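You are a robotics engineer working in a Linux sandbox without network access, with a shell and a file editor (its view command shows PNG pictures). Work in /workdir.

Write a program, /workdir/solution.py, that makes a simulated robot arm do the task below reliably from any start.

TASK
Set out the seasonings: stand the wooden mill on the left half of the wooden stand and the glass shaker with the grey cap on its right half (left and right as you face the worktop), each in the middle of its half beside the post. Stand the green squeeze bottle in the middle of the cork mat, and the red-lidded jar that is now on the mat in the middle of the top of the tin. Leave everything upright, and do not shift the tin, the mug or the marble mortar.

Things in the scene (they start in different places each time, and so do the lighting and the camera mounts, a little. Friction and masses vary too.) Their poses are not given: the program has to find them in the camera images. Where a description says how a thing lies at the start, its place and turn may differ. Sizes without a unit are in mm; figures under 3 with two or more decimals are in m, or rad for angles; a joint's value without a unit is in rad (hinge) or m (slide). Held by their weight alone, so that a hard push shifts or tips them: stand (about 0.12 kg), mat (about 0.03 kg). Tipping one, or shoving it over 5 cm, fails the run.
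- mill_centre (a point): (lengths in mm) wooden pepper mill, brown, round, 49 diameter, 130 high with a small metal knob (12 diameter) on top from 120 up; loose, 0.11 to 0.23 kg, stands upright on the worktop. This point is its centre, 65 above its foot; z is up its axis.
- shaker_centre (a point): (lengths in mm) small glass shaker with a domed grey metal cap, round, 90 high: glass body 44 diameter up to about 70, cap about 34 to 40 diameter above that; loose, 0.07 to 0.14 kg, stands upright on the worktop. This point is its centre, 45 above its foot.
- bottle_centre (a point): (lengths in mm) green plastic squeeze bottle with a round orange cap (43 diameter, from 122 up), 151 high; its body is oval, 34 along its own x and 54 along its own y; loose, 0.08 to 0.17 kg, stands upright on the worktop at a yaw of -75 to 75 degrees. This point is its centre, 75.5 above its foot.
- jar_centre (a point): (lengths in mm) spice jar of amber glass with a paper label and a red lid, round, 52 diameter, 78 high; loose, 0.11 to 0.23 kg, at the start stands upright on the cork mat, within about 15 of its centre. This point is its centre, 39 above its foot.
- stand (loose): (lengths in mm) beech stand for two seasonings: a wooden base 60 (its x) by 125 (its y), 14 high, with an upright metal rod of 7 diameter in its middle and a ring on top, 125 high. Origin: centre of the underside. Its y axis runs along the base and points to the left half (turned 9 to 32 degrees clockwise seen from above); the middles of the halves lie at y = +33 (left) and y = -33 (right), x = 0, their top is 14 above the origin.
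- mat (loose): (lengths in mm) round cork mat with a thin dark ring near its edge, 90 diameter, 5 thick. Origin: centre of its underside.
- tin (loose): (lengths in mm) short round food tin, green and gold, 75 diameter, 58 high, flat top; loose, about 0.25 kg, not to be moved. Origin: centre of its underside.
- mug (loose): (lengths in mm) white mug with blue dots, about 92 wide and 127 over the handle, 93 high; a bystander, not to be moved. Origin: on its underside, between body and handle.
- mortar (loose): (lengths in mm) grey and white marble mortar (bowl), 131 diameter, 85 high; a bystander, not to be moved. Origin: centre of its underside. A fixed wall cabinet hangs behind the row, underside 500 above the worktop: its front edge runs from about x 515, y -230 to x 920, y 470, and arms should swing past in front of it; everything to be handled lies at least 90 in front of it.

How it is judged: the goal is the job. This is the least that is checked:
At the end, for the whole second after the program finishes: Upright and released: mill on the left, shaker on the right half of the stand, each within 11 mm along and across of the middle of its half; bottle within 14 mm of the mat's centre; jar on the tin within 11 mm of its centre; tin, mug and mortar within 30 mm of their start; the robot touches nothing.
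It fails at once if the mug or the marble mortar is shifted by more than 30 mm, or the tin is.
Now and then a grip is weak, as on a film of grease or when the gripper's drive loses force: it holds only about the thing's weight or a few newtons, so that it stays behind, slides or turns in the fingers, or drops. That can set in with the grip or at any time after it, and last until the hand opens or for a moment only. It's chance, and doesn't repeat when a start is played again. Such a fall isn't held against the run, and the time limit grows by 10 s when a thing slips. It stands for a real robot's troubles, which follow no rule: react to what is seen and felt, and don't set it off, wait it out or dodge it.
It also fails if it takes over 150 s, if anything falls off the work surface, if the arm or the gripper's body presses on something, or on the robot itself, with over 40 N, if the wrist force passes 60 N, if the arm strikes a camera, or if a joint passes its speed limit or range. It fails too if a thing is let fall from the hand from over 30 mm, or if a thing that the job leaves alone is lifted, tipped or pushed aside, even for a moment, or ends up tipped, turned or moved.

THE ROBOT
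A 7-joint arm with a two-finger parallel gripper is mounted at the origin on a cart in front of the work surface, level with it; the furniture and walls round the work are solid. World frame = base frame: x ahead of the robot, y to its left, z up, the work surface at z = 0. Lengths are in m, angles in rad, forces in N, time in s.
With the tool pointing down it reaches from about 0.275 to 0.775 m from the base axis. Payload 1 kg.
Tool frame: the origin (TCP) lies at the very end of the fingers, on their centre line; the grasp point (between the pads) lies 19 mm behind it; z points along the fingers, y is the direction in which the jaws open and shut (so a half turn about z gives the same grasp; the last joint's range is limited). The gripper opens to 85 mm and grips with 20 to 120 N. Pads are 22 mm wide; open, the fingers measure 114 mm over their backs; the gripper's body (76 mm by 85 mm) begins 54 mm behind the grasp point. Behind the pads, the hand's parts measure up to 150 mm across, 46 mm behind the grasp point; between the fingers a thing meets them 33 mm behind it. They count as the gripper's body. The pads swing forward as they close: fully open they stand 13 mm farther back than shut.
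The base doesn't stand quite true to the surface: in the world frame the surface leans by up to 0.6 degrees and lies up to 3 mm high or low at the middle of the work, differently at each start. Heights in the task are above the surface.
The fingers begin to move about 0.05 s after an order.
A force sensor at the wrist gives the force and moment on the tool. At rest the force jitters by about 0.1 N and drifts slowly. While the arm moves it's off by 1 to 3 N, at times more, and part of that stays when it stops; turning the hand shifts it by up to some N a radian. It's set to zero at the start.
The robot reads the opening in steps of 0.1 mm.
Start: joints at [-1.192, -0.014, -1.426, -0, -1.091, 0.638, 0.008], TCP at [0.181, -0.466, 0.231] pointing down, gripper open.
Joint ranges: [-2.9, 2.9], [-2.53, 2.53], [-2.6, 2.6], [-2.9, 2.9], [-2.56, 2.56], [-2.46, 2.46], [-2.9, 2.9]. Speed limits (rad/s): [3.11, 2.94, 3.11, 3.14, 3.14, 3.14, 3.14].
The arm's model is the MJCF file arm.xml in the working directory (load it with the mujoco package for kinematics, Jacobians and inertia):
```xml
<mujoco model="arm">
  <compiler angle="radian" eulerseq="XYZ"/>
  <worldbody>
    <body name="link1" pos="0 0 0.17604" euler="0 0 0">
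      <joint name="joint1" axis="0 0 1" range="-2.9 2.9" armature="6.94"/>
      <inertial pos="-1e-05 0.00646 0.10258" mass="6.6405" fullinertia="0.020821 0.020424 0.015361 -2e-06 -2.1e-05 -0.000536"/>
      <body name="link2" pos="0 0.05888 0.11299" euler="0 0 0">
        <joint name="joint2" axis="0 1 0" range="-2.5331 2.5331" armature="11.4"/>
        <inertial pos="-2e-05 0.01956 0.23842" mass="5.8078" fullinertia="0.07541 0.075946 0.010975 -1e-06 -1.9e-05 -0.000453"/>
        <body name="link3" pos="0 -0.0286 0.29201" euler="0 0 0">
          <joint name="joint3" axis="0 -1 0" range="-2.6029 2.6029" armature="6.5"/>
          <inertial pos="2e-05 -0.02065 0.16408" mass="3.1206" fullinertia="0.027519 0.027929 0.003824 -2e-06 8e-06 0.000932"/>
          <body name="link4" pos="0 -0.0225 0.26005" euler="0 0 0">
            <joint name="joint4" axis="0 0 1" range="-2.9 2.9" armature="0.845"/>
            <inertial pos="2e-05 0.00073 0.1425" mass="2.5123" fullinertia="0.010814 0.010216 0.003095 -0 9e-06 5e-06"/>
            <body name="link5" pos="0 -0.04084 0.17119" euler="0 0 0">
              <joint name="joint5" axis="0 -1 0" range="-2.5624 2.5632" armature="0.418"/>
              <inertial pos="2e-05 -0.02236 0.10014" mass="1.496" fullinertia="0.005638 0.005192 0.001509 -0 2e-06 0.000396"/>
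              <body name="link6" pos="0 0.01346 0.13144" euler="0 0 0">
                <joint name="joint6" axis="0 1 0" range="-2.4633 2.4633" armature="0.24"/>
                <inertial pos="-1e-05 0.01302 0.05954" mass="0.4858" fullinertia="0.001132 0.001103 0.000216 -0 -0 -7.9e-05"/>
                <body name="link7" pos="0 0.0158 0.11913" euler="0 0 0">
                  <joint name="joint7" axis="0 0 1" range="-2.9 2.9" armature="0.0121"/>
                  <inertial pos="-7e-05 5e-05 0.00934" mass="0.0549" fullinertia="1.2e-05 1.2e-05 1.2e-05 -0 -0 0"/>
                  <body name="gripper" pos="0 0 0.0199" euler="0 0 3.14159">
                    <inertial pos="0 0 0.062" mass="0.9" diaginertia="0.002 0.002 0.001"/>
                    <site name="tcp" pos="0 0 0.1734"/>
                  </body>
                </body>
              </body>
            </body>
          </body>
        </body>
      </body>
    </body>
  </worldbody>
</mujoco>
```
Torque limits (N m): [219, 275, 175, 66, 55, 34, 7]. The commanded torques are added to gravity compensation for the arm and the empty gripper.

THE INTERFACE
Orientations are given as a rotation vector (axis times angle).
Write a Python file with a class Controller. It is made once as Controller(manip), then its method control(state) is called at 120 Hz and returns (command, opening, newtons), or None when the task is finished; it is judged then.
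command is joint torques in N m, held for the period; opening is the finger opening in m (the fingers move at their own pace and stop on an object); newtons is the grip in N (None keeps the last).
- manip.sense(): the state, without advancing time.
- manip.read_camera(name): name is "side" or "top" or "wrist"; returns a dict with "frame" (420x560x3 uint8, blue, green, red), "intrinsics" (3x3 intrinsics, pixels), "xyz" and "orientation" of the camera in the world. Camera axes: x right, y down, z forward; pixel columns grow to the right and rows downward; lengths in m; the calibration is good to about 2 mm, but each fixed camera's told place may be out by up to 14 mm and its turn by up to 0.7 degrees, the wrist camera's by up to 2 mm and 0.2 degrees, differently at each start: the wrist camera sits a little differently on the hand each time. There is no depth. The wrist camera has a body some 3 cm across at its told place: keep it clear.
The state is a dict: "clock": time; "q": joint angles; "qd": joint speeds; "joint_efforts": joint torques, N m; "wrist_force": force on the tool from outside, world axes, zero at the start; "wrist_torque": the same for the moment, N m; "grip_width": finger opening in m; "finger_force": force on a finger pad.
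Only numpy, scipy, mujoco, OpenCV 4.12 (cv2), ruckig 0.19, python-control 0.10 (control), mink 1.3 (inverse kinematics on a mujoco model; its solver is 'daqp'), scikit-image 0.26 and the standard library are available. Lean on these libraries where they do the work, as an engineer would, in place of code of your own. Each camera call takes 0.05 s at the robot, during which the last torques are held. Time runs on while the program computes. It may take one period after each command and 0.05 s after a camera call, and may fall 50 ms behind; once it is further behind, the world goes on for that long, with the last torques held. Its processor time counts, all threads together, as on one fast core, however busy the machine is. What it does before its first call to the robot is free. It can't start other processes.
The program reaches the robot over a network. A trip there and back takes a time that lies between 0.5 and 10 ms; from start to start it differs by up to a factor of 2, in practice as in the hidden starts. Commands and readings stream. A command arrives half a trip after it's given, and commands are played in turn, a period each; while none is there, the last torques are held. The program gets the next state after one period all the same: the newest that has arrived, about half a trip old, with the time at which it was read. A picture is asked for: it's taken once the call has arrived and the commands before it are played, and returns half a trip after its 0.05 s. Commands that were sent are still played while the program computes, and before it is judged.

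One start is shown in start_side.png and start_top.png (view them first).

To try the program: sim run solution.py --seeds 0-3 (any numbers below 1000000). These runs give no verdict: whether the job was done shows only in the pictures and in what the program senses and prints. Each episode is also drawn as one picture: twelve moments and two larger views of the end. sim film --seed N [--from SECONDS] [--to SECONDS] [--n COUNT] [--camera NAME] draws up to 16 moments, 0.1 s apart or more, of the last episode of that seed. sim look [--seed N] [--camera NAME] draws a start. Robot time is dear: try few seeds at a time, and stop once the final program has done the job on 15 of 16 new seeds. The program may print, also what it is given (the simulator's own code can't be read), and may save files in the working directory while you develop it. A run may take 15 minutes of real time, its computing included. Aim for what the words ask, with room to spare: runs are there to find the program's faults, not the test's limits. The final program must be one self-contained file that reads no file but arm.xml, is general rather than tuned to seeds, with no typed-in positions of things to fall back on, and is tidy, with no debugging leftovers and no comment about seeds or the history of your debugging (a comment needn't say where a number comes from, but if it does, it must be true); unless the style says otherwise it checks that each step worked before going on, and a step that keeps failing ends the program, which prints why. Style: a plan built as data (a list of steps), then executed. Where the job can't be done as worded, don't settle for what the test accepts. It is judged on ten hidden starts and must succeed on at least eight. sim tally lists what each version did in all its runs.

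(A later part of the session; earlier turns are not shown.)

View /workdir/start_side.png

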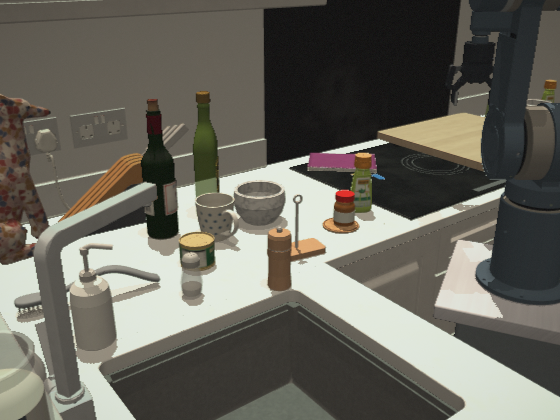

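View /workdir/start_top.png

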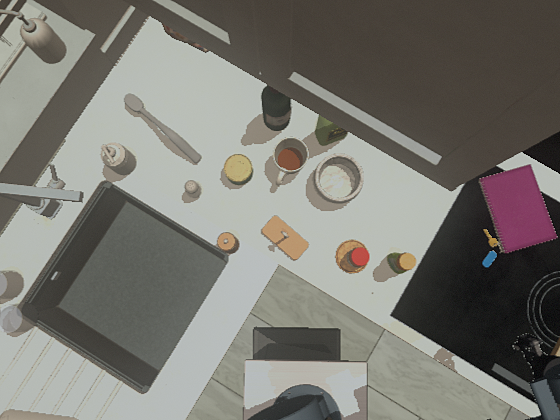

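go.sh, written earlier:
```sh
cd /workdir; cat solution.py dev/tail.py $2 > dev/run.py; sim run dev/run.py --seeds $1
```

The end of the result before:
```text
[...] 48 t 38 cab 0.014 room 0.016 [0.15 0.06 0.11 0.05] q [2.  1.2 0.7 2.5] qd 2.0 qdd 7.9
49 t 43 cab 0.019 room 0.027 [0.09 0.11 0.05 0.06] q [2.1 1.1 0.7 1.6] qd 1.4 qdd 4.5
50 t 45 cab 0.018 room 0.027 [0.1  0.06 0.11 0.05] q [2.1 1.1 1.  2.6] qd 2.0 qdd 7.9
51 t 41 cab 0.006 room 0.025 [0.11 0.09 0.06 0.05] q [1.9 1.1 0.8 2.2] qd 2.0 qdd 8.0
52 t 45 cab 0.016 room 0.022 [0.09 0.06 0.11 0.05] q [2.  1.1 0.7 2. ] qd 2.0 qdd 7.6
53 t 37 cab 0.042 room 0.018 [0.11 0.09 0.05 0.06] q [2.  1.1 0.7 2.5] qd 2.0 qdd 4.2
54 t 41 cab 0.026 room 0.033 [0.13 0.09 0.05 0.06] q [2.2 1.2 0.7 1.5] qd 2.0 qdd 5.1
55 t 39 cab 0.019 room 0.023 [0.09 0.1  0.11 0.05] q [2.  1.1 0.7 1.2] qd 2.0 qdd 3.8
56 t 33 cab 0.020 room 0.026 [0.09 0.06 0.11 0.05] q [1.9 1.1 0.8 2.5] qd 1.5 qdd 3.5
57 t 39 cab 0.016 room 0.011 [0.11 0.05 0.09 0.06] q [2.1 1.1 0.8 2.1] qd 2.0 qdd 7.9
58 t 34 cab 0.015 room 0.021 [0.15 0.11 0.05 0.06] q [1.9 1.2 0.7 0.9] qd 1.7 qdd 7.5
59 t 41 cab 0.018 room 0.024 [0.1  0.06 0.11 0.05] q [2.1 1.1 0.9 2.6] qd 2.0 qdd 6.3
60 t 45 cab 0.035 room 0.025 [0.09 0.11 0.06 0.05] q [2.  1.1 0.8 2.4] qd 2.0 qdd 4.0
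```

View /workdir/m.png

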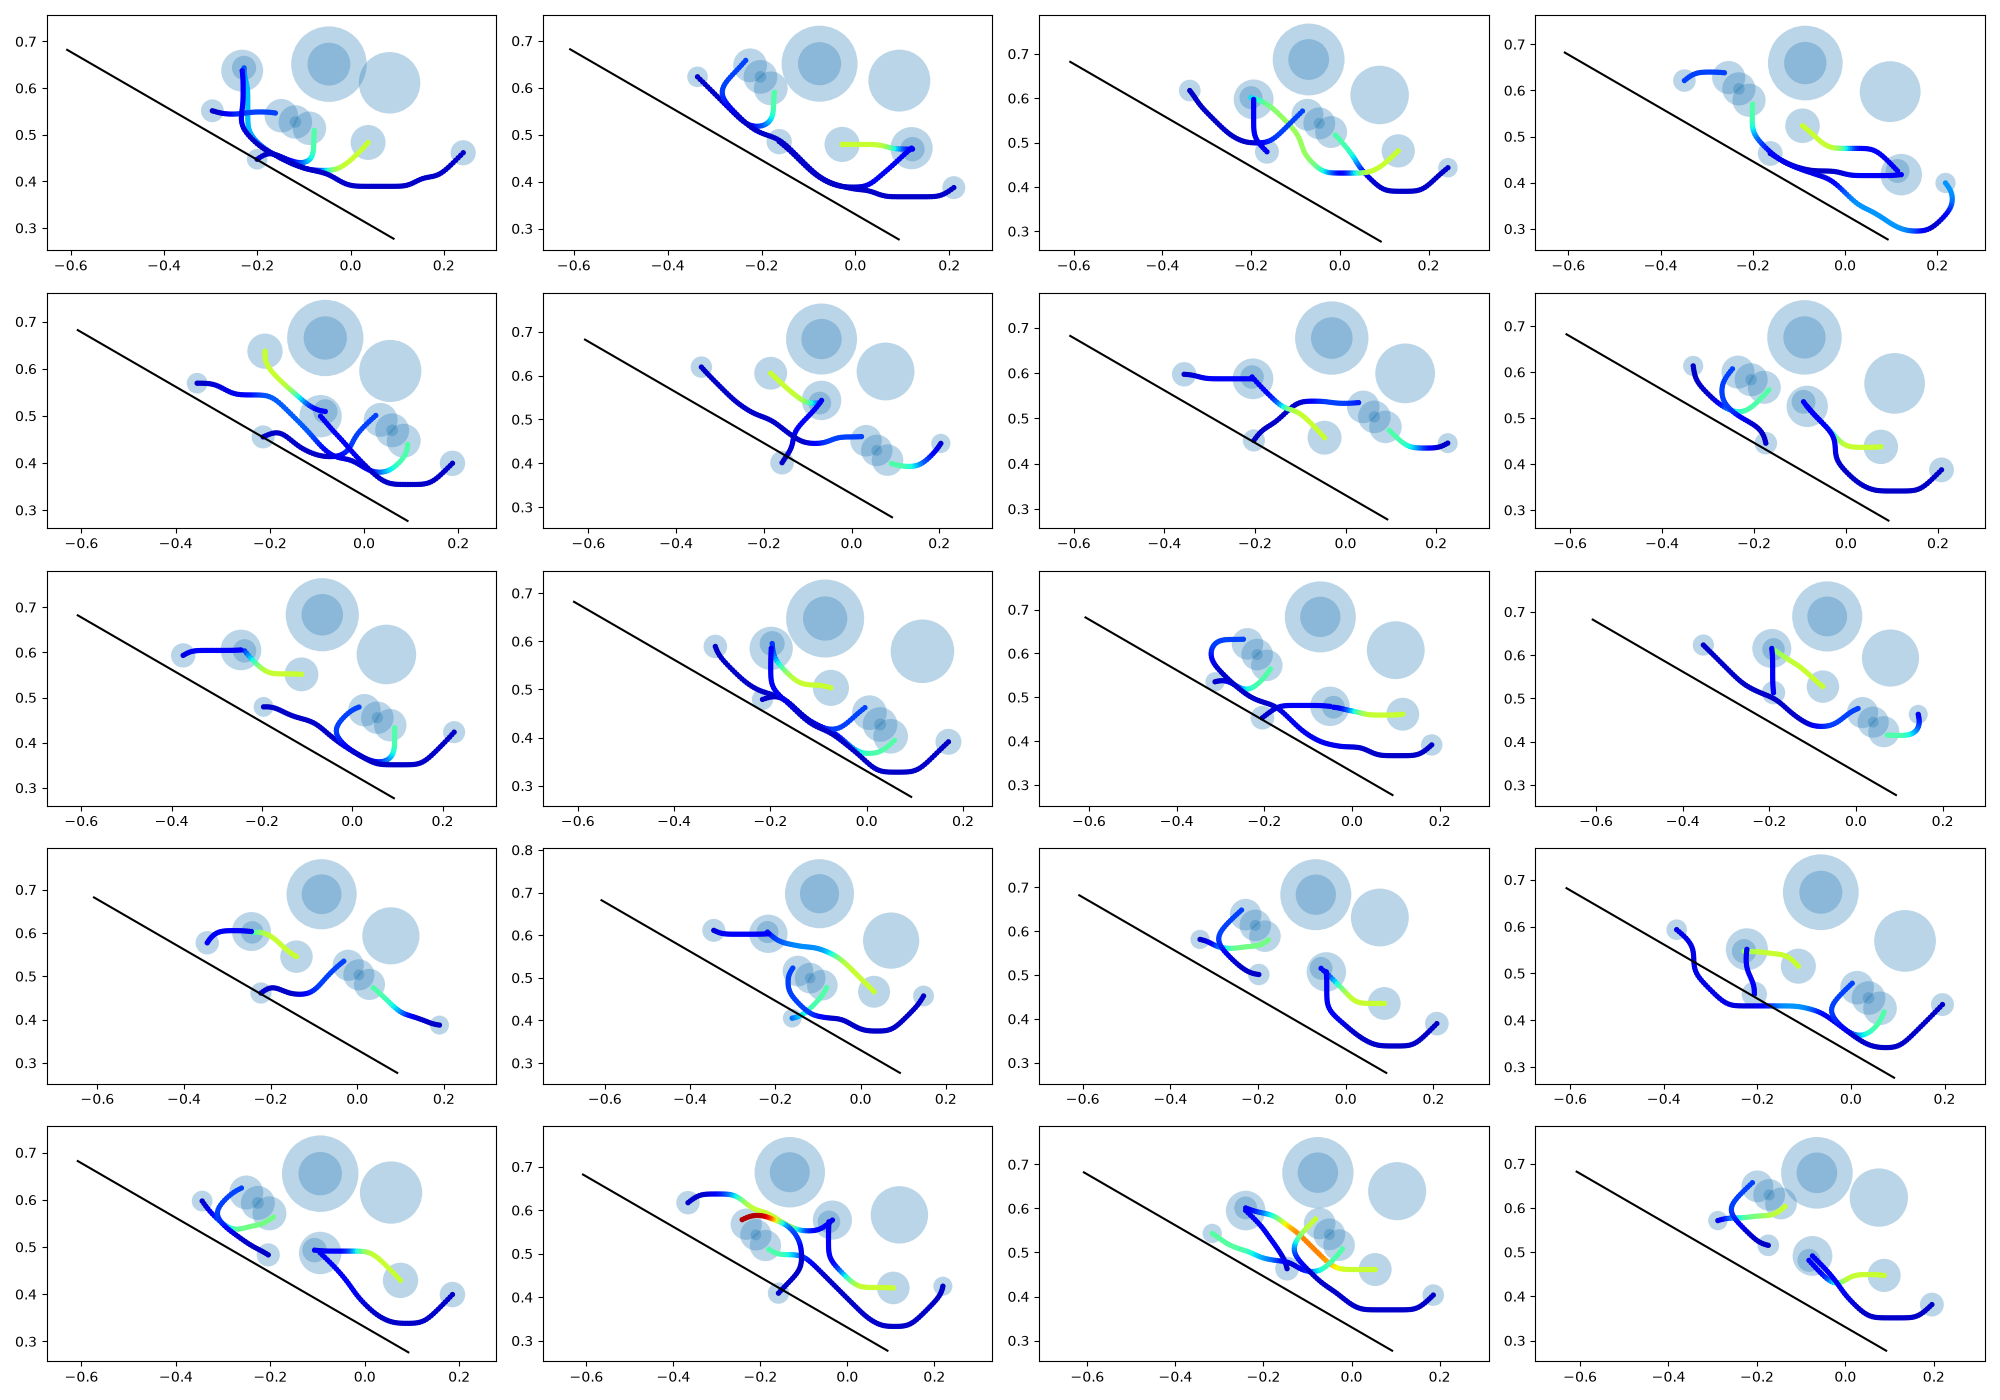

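```bash
cd /workdir; bash dev/go.sh 1; python - <<'E'
import sys,pickle;sys.path.insert(0,'.')
from solution import *
for n,p in pickle.load(open('data/scenes.pkl','rb'))[34].items():print(n,p.xy)
E
```

```text
seed 1: ran (71.28 s, 0.62 s of it while the program computed)
  peaks (forces smoothed over 0.04 s; joint_speed as a share of its limit): {'wrist_N': 25.47, 'joint_speed': 0.61}
  printed:
       meas bottle (array([ 461.3, -243.2]), np.float64(1.103), array([ 10.1, -17.6])) 0.01
       meas tin (array([482.7, -36.4]), np.float64(1.08), array([1.3, 2.8])) 0.01
       meas stand (array([528.5, 119.3]), np.float64(1.103), array([0.5, 1.1])) 0.08
       meas shaker (array([448.7, 204. ]), np.float64(1.15), array([0.1, 2.8])) 0.01
       meas jar (array([645. , 229.8]), np.float64(1.048), array([0.4, 0.4])) 0.01
       meas mill (array([551.9, 298.3]), np.float64(1.073), array([-0.7,  0.7])) 0.01
       meas stand (array([531.3, 117.2]), np.float64(1.1), array([ 2.7, -2.1])) 0.07
       meas shaker (array([450.9, 202.7]), np.float64(1.233), array([ 2.2, -1.3])) 0.01
       meas shaker (array([517.1,  87. ]), np.float64(0.066), array([ 0.8, -0.7])) 0.01
    [ 23.2 s] the shaker stands 1.1 mm from its place
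       meas tin (array([482.7, -36.5]), np.float64(1.104), array([ 0. , -0.1])) 0.01
       meas jar (array([644.9, 229.8]), np.float64(1.062), array([-0. , -0.1])) 0.01
       meas jar (array([483.9, -34.5]), np.float64(0.022), array([1.2, 2. ])) 0.01
    [ 37.9 s] the jar stands 2.3 mm from its place
       meas stand (array([531.3, 116.7]), np.float64(1.1), array([ 0. , -0.5])) 0.07
       meas mill (array([554.2, 296.3]), np.float64(1.085), array([ 2.2, -2. ])) 0.01
       meas mill (array([550.5, 149.4]), np.float64(0.066), array([ 2.2, -0.8])) 0.01
    [ 50.9 s] the mill stands 2.4 mm from its place
       meas mat (array([637.8, 232.2]), np.float64(0.023), array([-7.1,  2.3])) 0.01
       meas bottle (array([ 461.3, -243.3]), np.float64(1.148), array([-0. , -0.1])) 0.01
       meas bottle (array([638.8, 230.8]), np.float64(-0.056), array([ 1. , -1.4])) 0.01
    [ 66.4 s] the bottle stands 1.7 mm from its place
       meas mill (array([548.6, 150.9]), np.float64(0.139), array([-1.9,  1.6])) 0.01
       meas jar (array([483.8, -34.6]), np.float64(0.04), array([-0.1, -0.1])) 0.01
       meas shaker (array([514.3,  89.4]), np.float64(0.132), array([-2.8,  2.4])) 0.01
    [ 70.0 s] all four things are in place
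    data/r_350447.pkl
seed 1 drawn, picture: /workdir/pics/film_3_1.png
1 run
jar [0.54526765 0.12232341]
mat [0.55126765 0.11432341]
tin [0.63926765 0.22832341]
stand [ 0.49326765 -0.09167659]
mortar [ 0.62526765 -0.10367659]
mug [0.68326765 0.06232341]
mill [ 0.41926765 -0.23967659]
bottle [0.60726765 0.35232341]
shaker [0.61326765 0.30832341]
```

```bash
cd /workdir; cat > dev/plot.py <<'E'
import pickle,sys,numpy as np,cv2,mujoco,matplotlib.pyplot as P
sys.path.insert(0,'.')
pics,meas,L,said=pickle.load(open(sys.argv[1],'rb'))
if len(sys.argv)>2:L=L[(L[:,0]>float(sys.argv[2]))&(L[:,0]<float(sys.argv[3]))]
t=L[:,0];M=mujoco.MjModel.from_xml_path('arm.xml');d=mujoco.MjData(M)
def fk(q):d.qpos[:]=q;mujoco.mj_kinematics(M,d);return d.site_xpos[0].copy()
r=np.array([fk(q) for q in L[:,1:8]]);p=np.array([fk(q) for q in L[:,8:15]])
f,a=P.subplots(6,1,figsize=(18,13),sharex=True)
a[0].plot(t,p[:,2]);a[0].plot(t[1:],np.linalg.norm(np.diff(r[:,:2],axis=0),axis=1)/np.diff(t).clip(.008),alpha=.4);a[1].plot(t,(p-r)*1e3);a[2].plot(t,L[:,15:18]);a[3].plot(t,L[:,18:21]);a[4].plot(t,L[:,21]*1e3);a[5].plot(t,L[:,22])
for x in a:x.grid()
P.tight_layout();P.savefig('m.png')
E
cat > dev/crops.py <<'E'
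import pickle,sys;sys.path.insert(0,'.')
from solution import *
out=[]
for fn in sys.argv[1:]:
  pics,meas,L,said=pickle.load(open(fn,'rb'))
  for n,g,sp,r,i in meas:
    sh=SHAPES[n];r0=r or g;st=(sh.radius+.015)/110;G=grid(r0[0],110*st,st);im=np.clip(View(pics[i]).plan(G,g[2]+sh.face_z)*200,0,255).astype('u1')
    if r:
        for p in outline(sh.face,r[1],32)[0]/st+110:cv2.circle(im,(round(p[1]),round(p[0])),1,(255,0,0),-1)
    cv2.putText(im,n,(2,12),0,.5,(255,0,0));out.append(im)
while len(out)%8:out.append(0*out[0])
cv2.imwrite('m2.png',np.vstack([np.hstack(out[i:i+8]) for i in range(0,len(out),8)]))
E
python dev/plot.py data/r_350447.pkl; python dev/crops.py data/r_350447.pkl
```

View /workdir/m.png

View /workdir/m2.png

View /workdir/pics/film_3_1.png

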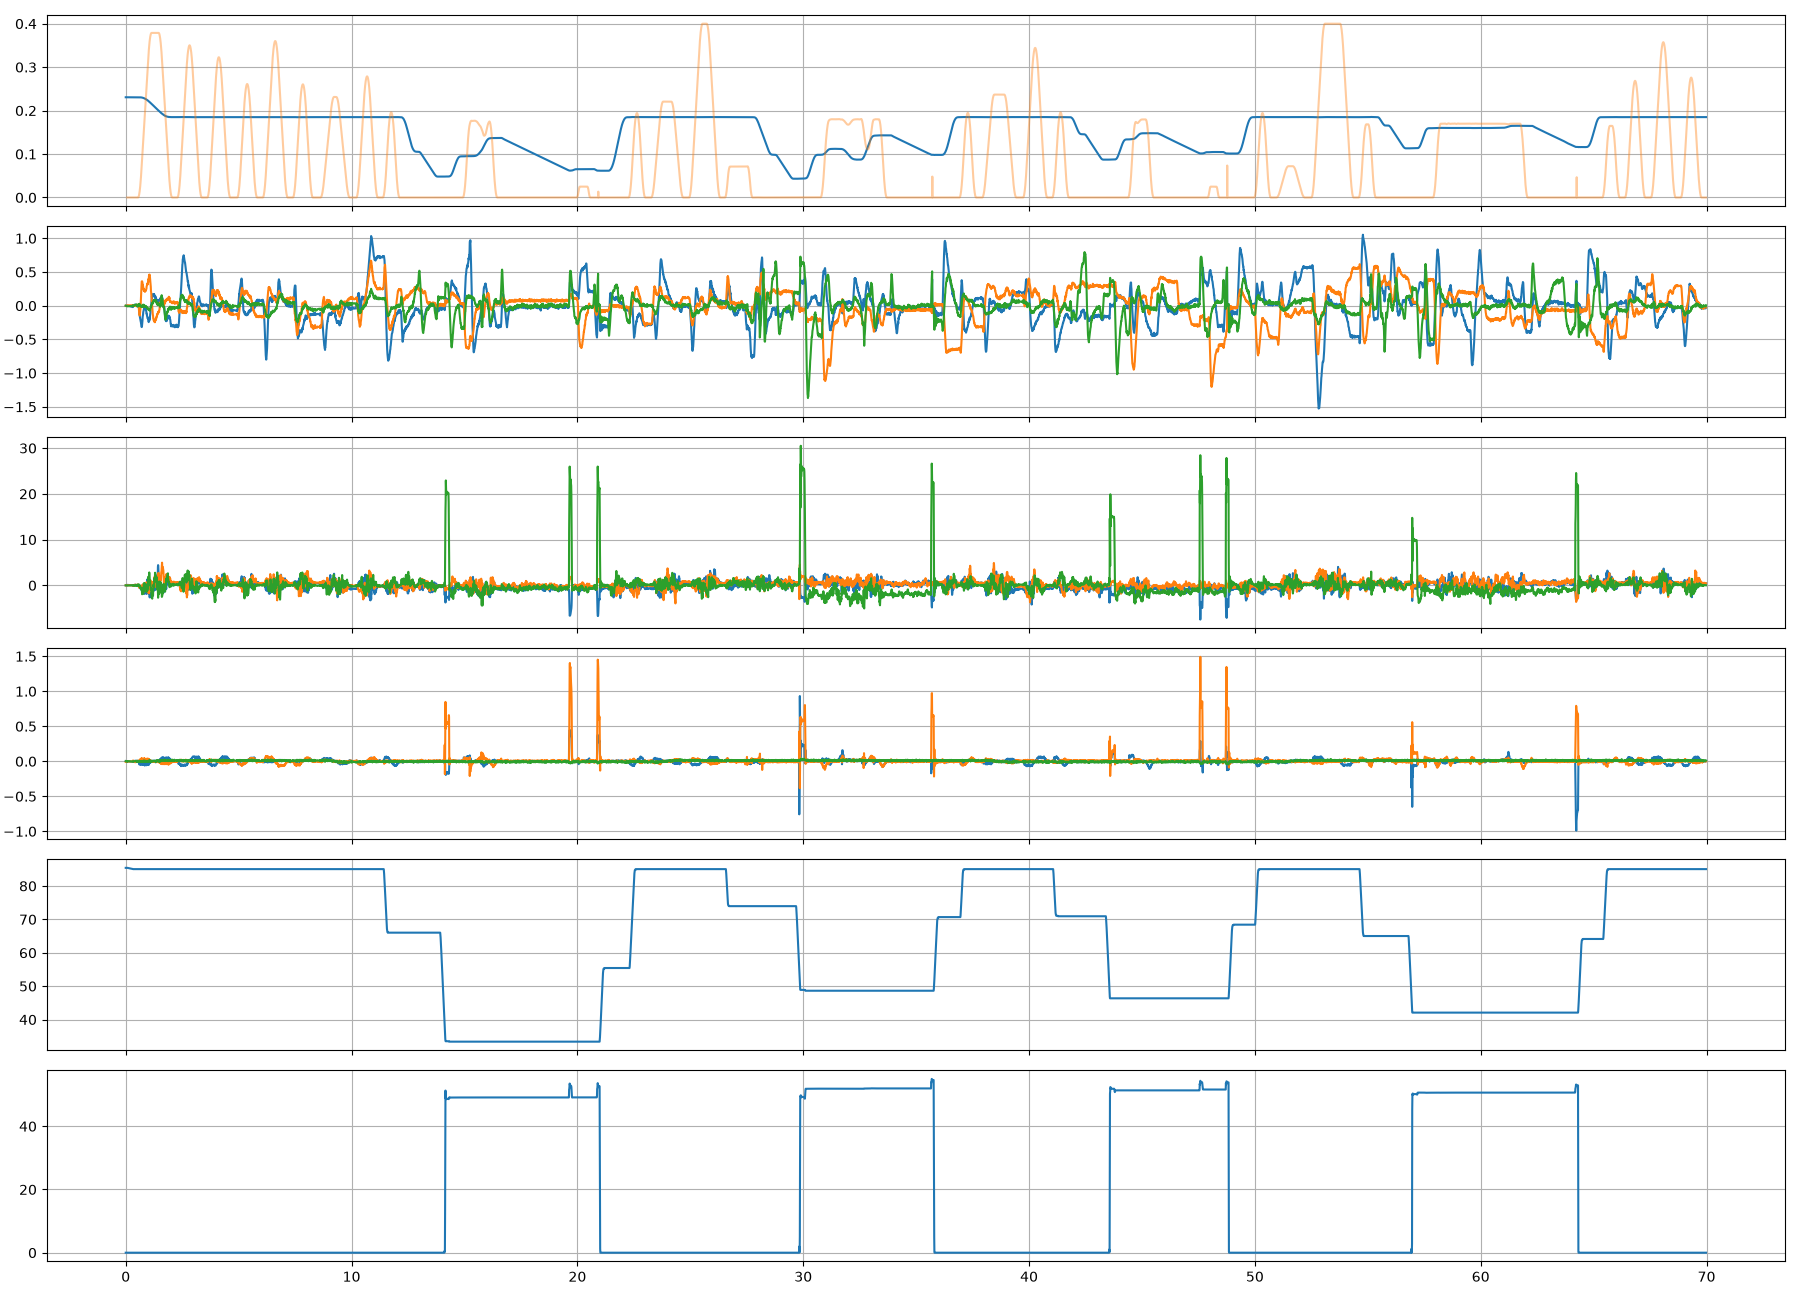

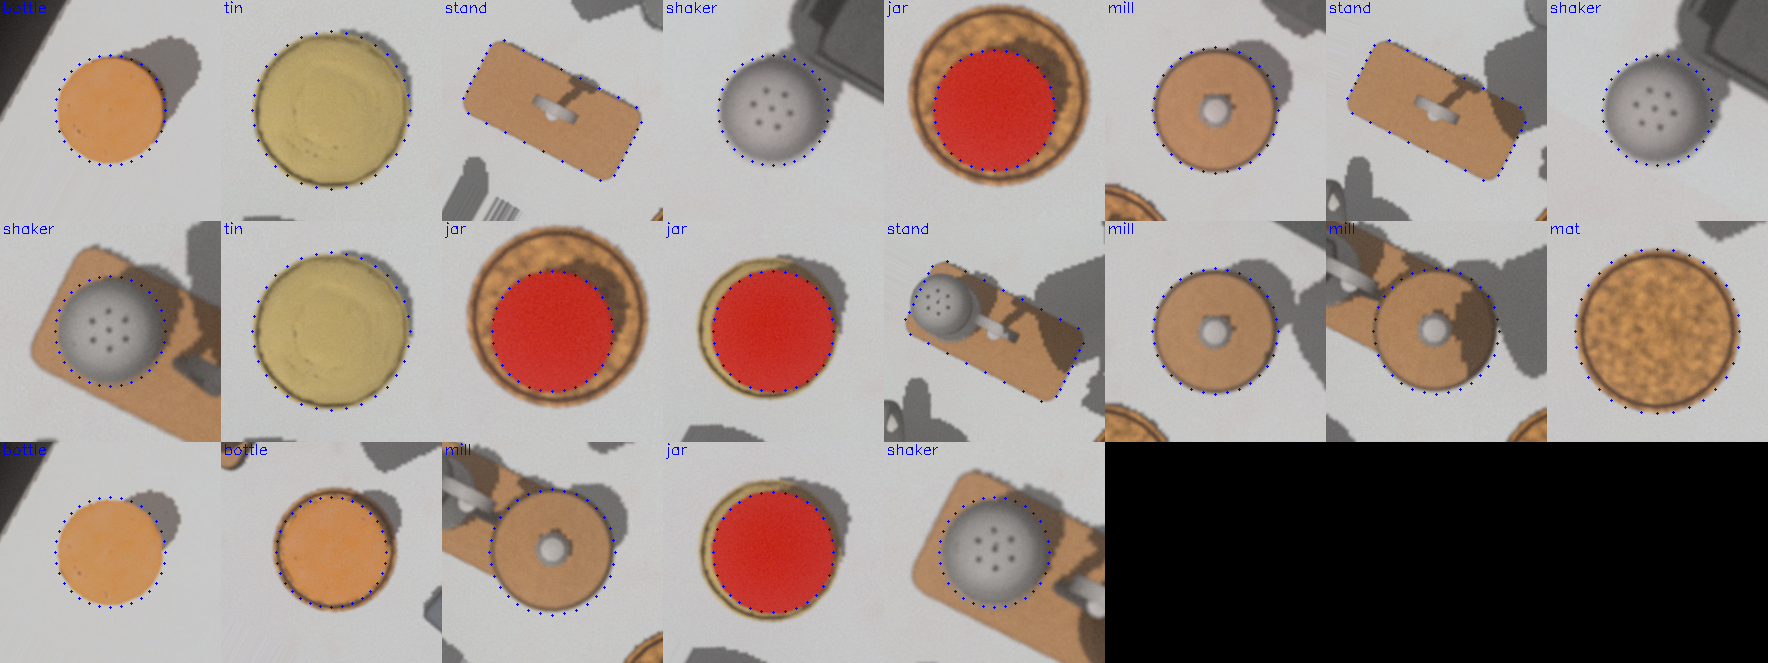

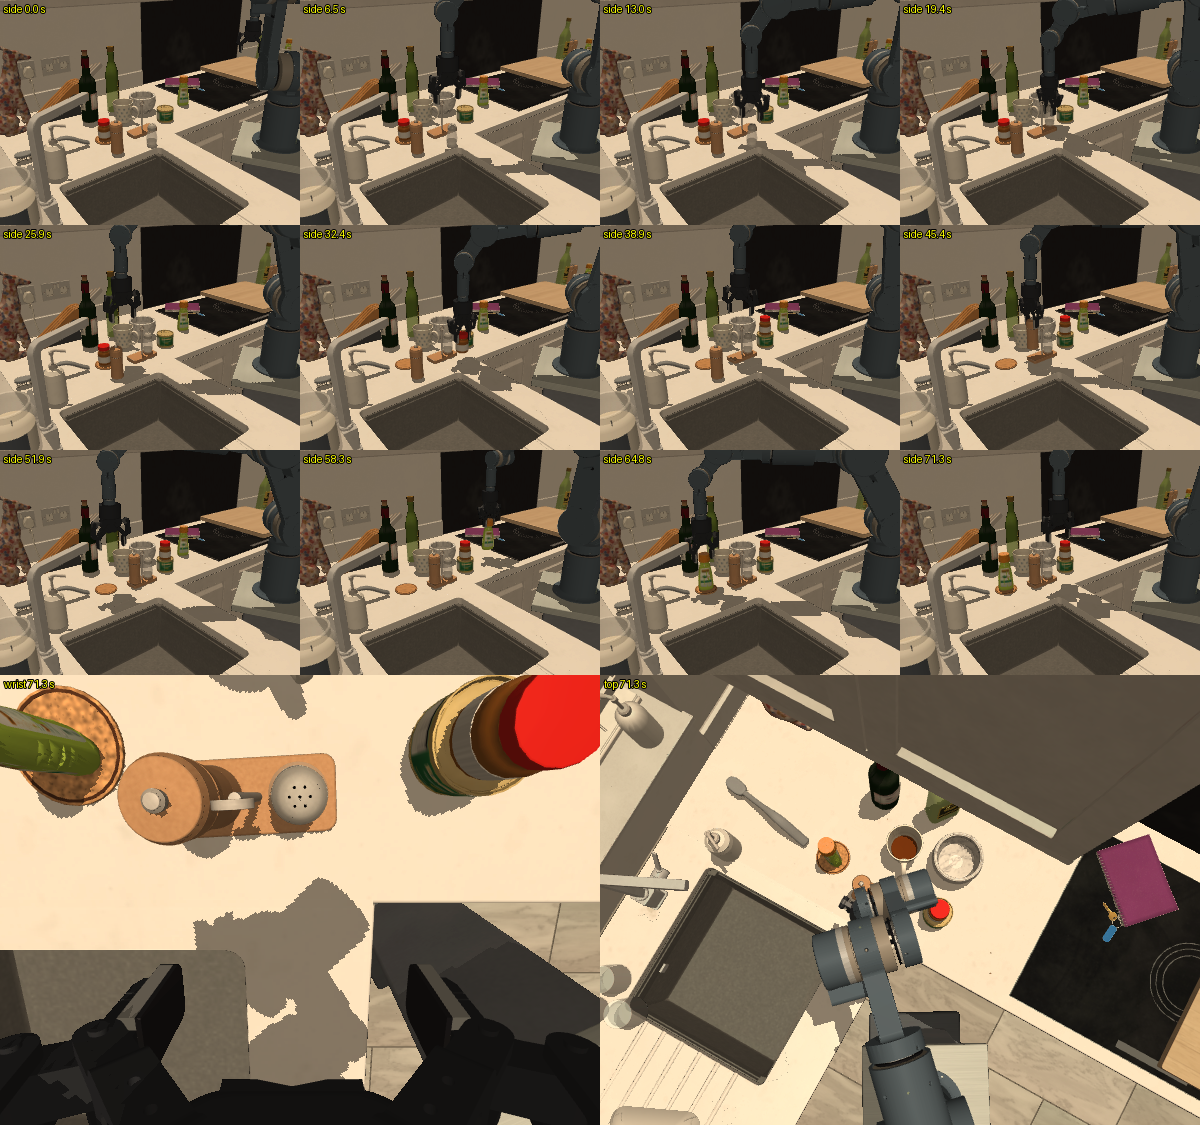

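```bash
cd /workdir; cat > dev/ed.py <<'E'
s=open('/workdir/solution.py').read()
def rep(a,b):
    global s
    assert s.count(a)==1,(s.count(a),a)
    s=s.replace(a,b)
def between(a,b,new):
    global s
    i=s.index(a);j=s.index(b,i) if b else len(s)
    s=s[:i]+new+s[j:]
def save():open('/workdir/solution.py','w').write(s)
E
PYTHONPATH=dev python - <<'E'
from ed import *
rep('0.044, 0.048','0.035, 0.048');rep('0.049, 0.087','0.047, 0.087');rep('0.052, 0.038','0.050, 0.038')
rep('''    def __init__(self, shot):
        self.xyz = np.asarray(shot["xyz"])''','''    def __init__(self, shot, shift=(0, 0)):
        self.xyz = shot["xyz"] + np.r_[shift, 0]''')
rep('''def unit(angle):''','''def turn(angle):
    return np.c_[unit(angle), unit(angle + np.pi / 2)]


def unit(angle):''')
between('def measure(','def candidates(','''def count_holes(view, pose):
    """Number of dark dots in the middle of the shaker's cap, which tell it from a shadow."""
    points = grid(pose.xy, 0.016, 0.0004)
    grey = view.plan(points, pose.base + SHAPES["shaker"].height).mean(2)
    grey = cv2.GaussianBlur(np.log(grey + 0.05), (0, 0), 1.5)
    dots = cv2.morphologyEx(grey, cv2.MORPH_BLACKHAT, cv2.getStructuringElement(cv2.MORPH_ELLIPSE, (11, 11)))
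    middle = np.linalg.norm(points - pose.xy, axis=-1) < 0.012
    return np.count_nonzero((dots == maximum_filter(dots, 9)) & (dots > 0.07) & middle)


def measure(view, name, guess, spread):
    """Pose of an upright thing within spread of the guess in a close view, or None."""
    shape = SHAPES[name]
    points = grid(guess.xy, shape.radius + spread, 0.001)
    yaws = guess.yaw + np.radians(np.arange(-10, 11, 2) if name == "stand" else [0])
    score, yaw = match(view, shape, points, guess.base, yaws)
    score *= np.linalg.norm(points - guess.xy, axis=-1) < spread
    for index in peaks(score, 3):
        if score[index] > CLOSE_SCORE:
            pose = refine(view, shape, Pose(points[index], yaw[index], guess.base))
            if name != "shaker" or count_holes(view, pose) >= 4:
                return pose
    return None


''')
rep('score[i] > MIN_SCORE','score[i] > WIDE_SCORE')
rep('MIN_SCORE = 0.3','WIDE_SCORE, CLOSE_SCORE = 0.25, 0.35')
rep('FAST, BRISK, CARRY_SPEED, SLOW = 0.4, 0.25, 0.18, 0.025','FAST, BRISK, CARRY_SPEED, SLOW, CREEP = 0.4, 0.25, 0.18, 0.03, 0.01')
rep('0.085, 0.022, 50.0','0.085, 0.022, 45.0')
rep('"mill": 0.0375','"mill": 0.0365')
rep('''def hand_boxes(''','''def support_height(scene, xy):
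    """Height of whatever a thing at xy stands on."""
    for name in ("tin", "stand", "mat"):
        length, width, corner = SHAPES[name].face
        local = np.abs((xy - scene[name].xy) @ turn(scene[name].yaw))
        if np.linalg.norm((local - [length - corner, width - corner]).clip(0)) < corner:
            return SHAPES[name].height
    return 0.0


def hand_boxes(''')
rep('''        self.scene = {}
        self.program''','''        self.scene = {}
        self.camera_error = np.zeros(2)  # in the hand's frame: towards the camera, and to its left
        self.program''')
rep('View(self.manip.read_camera("wrist"))','View(self.manip.read_camera("wrist"), -turn(yaw) @ self.camera_error)')
rep('''        """Measure a thing from straight above. With the yaw the hand will work at, the error
        of the camera's mount is the same at picking and at placing, and cancels."""''','''        """Measure a thing from straight above, where its height doesn't matter."""''')
rep('[Step("survey")]','[Step("survey", "worktop"), Step("calibrate", "tin")]')
between('    def locate(','    # -- handling','''    def calibrate(self, name):
        """Find the wrist camera's mounting error by seeing a thing at two yaws."""
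        yaws = heading(-FORWARD) + np.array([0, 1.5])
        first = yield from self.locate(name, yaws[0])
        second = yield from self.locate(name, yaws[1])
        error = np.linalg.solve(turn(yaws[1]) - turn(yaws[0]), second.xy - first.xy)
        if np.linalg.norm(error) > 0.006:
            raise StepFailed(f"the two views of the {name} disagree")
        self.camera_error += error
        self.scene[name] = first
        self.scene = {n: replace(pose, xy=pose.xy - turn(yaws[0]) @ error) for n, pose in self.scene.items()}

    def locate(self, name, yaw):
        """Measure a thing again, at or near where it was last known to be."""
        guess = self.scene[name]
        for _ in range(3):
            view = yield from self.view_from_above(guess.xy, yaw)
            pose = measure(view, name, guess, 0.025) or measure(view, name, guess, 0.08)
            yield
            if pose is None:
                break
            if name in PLACES:
                pose = replace(pose, base=support_height(self.scene, pose.xy))
            if np.linalg.norm(pose.xy - guess.xy) < 0.02 and pose.base == guess.base:
                self.scene[name] = pose
                return pose
            guess = pose
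        raise StepFailed(f"the {name} isn't seen standing where it should be")

''')
rep('''        self.scene[name] = Pose(self.arm.pose()[:2])
''','''        xy = self.arm.pose()[:2]
        self.scene[name] = Pose(xy, base=support_height(self.scene, xy))
''')
between('    def touch_down(','        arm.hold(arm.state["q"])','''    def lower(self, name, foot, speed):
        """Lower the held thing to a height, or until it stands: it may have slid in the fingers."""
        arm = self.arm
        yield from arm.wait(0.05)
        pushed = arm.push_guard(TOUCH_FORCE)
        touched = yield from arm.move_z(foot + SHAPES[name].grip_z, speed, lambda: pushed() or self.grip_lost())
        if self.grip_lost():
            self.dropped(name)
        return touched

    def set_down(self, name, place):
        arm = self.arm
        if (yield from self.lower(name, place.base + 0.007, SLOW)):
            yield from arm.move_z(arm.pose()[2] + 0.004, SLOW)
        yield from arm.follow(np.r_[place.xy, arm.pose()[2:]], SLOW)
        yield from self.lower(name, place.base - 0.008, CREEP)
''')
rep('< 0.028','< 0.025')
save()
E
python - <<'E'
s=open('/workdir/dev/tail.py').read().replace("VERBOSE=True","VERBOSE=False")
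open('/workdir/dev/tail.py','w').write(s)
E
cat > dev/scores.py <<'E'
import pickle,sys;sys.path.insert(0,'.')
from solution import *
from collections import defaultdict
D=defaultdict(list)
for fn in sys.argv[1:]:
  pics,meas,L,said=pickle.load(open(fn,'rb'))
  for n,g,sp,r,i in meas:
    v=View(pics[i]);r0=Pose(*(r or g));G=grid(r0.xy,SHAPES[n].radius+.01,.001)
    sc=match(v,SHAPES[n],G,g[2],[r0.yaw])[0].max();D[n].append(round(float(sc),2))
    if n=='shaker':D['holes'].append(int(count_holes(v,r0)))
for n in D:print(n,sorted(D[n])[:12],sorted(D[n])[-1])
E
python dev/scores.py data/r_350447.pkl; bash dev/go.sh 2-5
```

```text
bottle [0.87, 0.87, 0.92] 0.92
tin [0.93, 0.93] 0.93
stand [0.85, 0.92, 0.94] 0.94
shaker [0.75, 0.75, 0.87, 0.87] 0.87
holes [7, 7, 7, 7] 7
jar [0.94, 0.95, 0.96, 0.97] 0.97
mill [0.81, 0.82, 0.94, 0.95] 0.95
mat [0.95] 0.95
seed 2: ran (73.33 s, 0.63 s of it while the program computed)
  peaks (forces smoothed over 0.04 s; joint_speed as a share of its limit): {'wrist_N': 28.78, 'joint_speed': 0.61}
  printed:
    [ 23.3 s] the jar stands 0.4 mm from its place
    [ 36.1 s] the bottle stands 1.9 mm from its place
    [ 51.0 s] the shaker stands 0.7 mm from its place
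    [ 67.7 s] the mill stands 1.3 mm from its place
    [ 72.0 s] all four things are in place
    data/r_328907.pkl
seed 3: ran (72.73 s, 0.57 s of it while the program computed)
  peaks (forces smoothed over 0.04 s; joint_speed as a share of its limit): {'wrist_N': 26.88, 'joint_speed': 0.6}
  printed:
    [ 26.9 s] the shaker stands 0.5 mm from its place
    [ 41.5 s] the jar stands 0.4 mm from its place
    [ 52.6 s] the bottle stands 0.5 mm from its place
    [ 66.7 s] the mill stands 0.9 mm from its place
    [ 71.4 s] all four things are in place
    data/r_331001.pkl
seed 4: ran (72.41 s, 0.61 s of it while the program computed)
  peaks (forces smoothed over 0.04 s; joint_speed as a share of its limit): {'wrist_N': 25.17, 'joint_speed': 0.61}
  printed:
    [ 24.5 s] the jar stands 0.2 mm from its place
    [ 37.2 s] the bottle stands 0.2 mm from its place
    [ 55.2 s] the shaker stands 0.2 mm from its place
    [ 66.4 s] the mill stands 1.3 mm from its place
    [ 71.1 s] all four things are in place
    data/r_350704.pkl
seed 5: ran (74.16 s, 0.64 s of it while the program computed)
  peaks (forces smoothed over 0.04 s; joint_speed as a share of its limit): {'wrist_N': 28.16, 'joint_speed': 0.61}
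  printed:
    [ 28.9 s] the shaker stands 1.1 mm from its place
    [ 43.4 s] the mill stands 0.6 mm from its place
    [ 56.2 s] the jar stands 0.4 mm from its place
    [ 69.0 s] the bottle stands 0.5 mm from its place
    [ 72.8 s] all four things are in place
    data/r_319314.pkl
seed 2 drawn, picture: /workdir/pics/film_7_2.png
seed 3 drawn, picture: /workdir/pics/film_7_3.png
seed 4 drawn, picture: /workdir/pics/film_7_4.png
seed 5 drawn, picture: /workdir/pics/film_7_5.png
4 run
```

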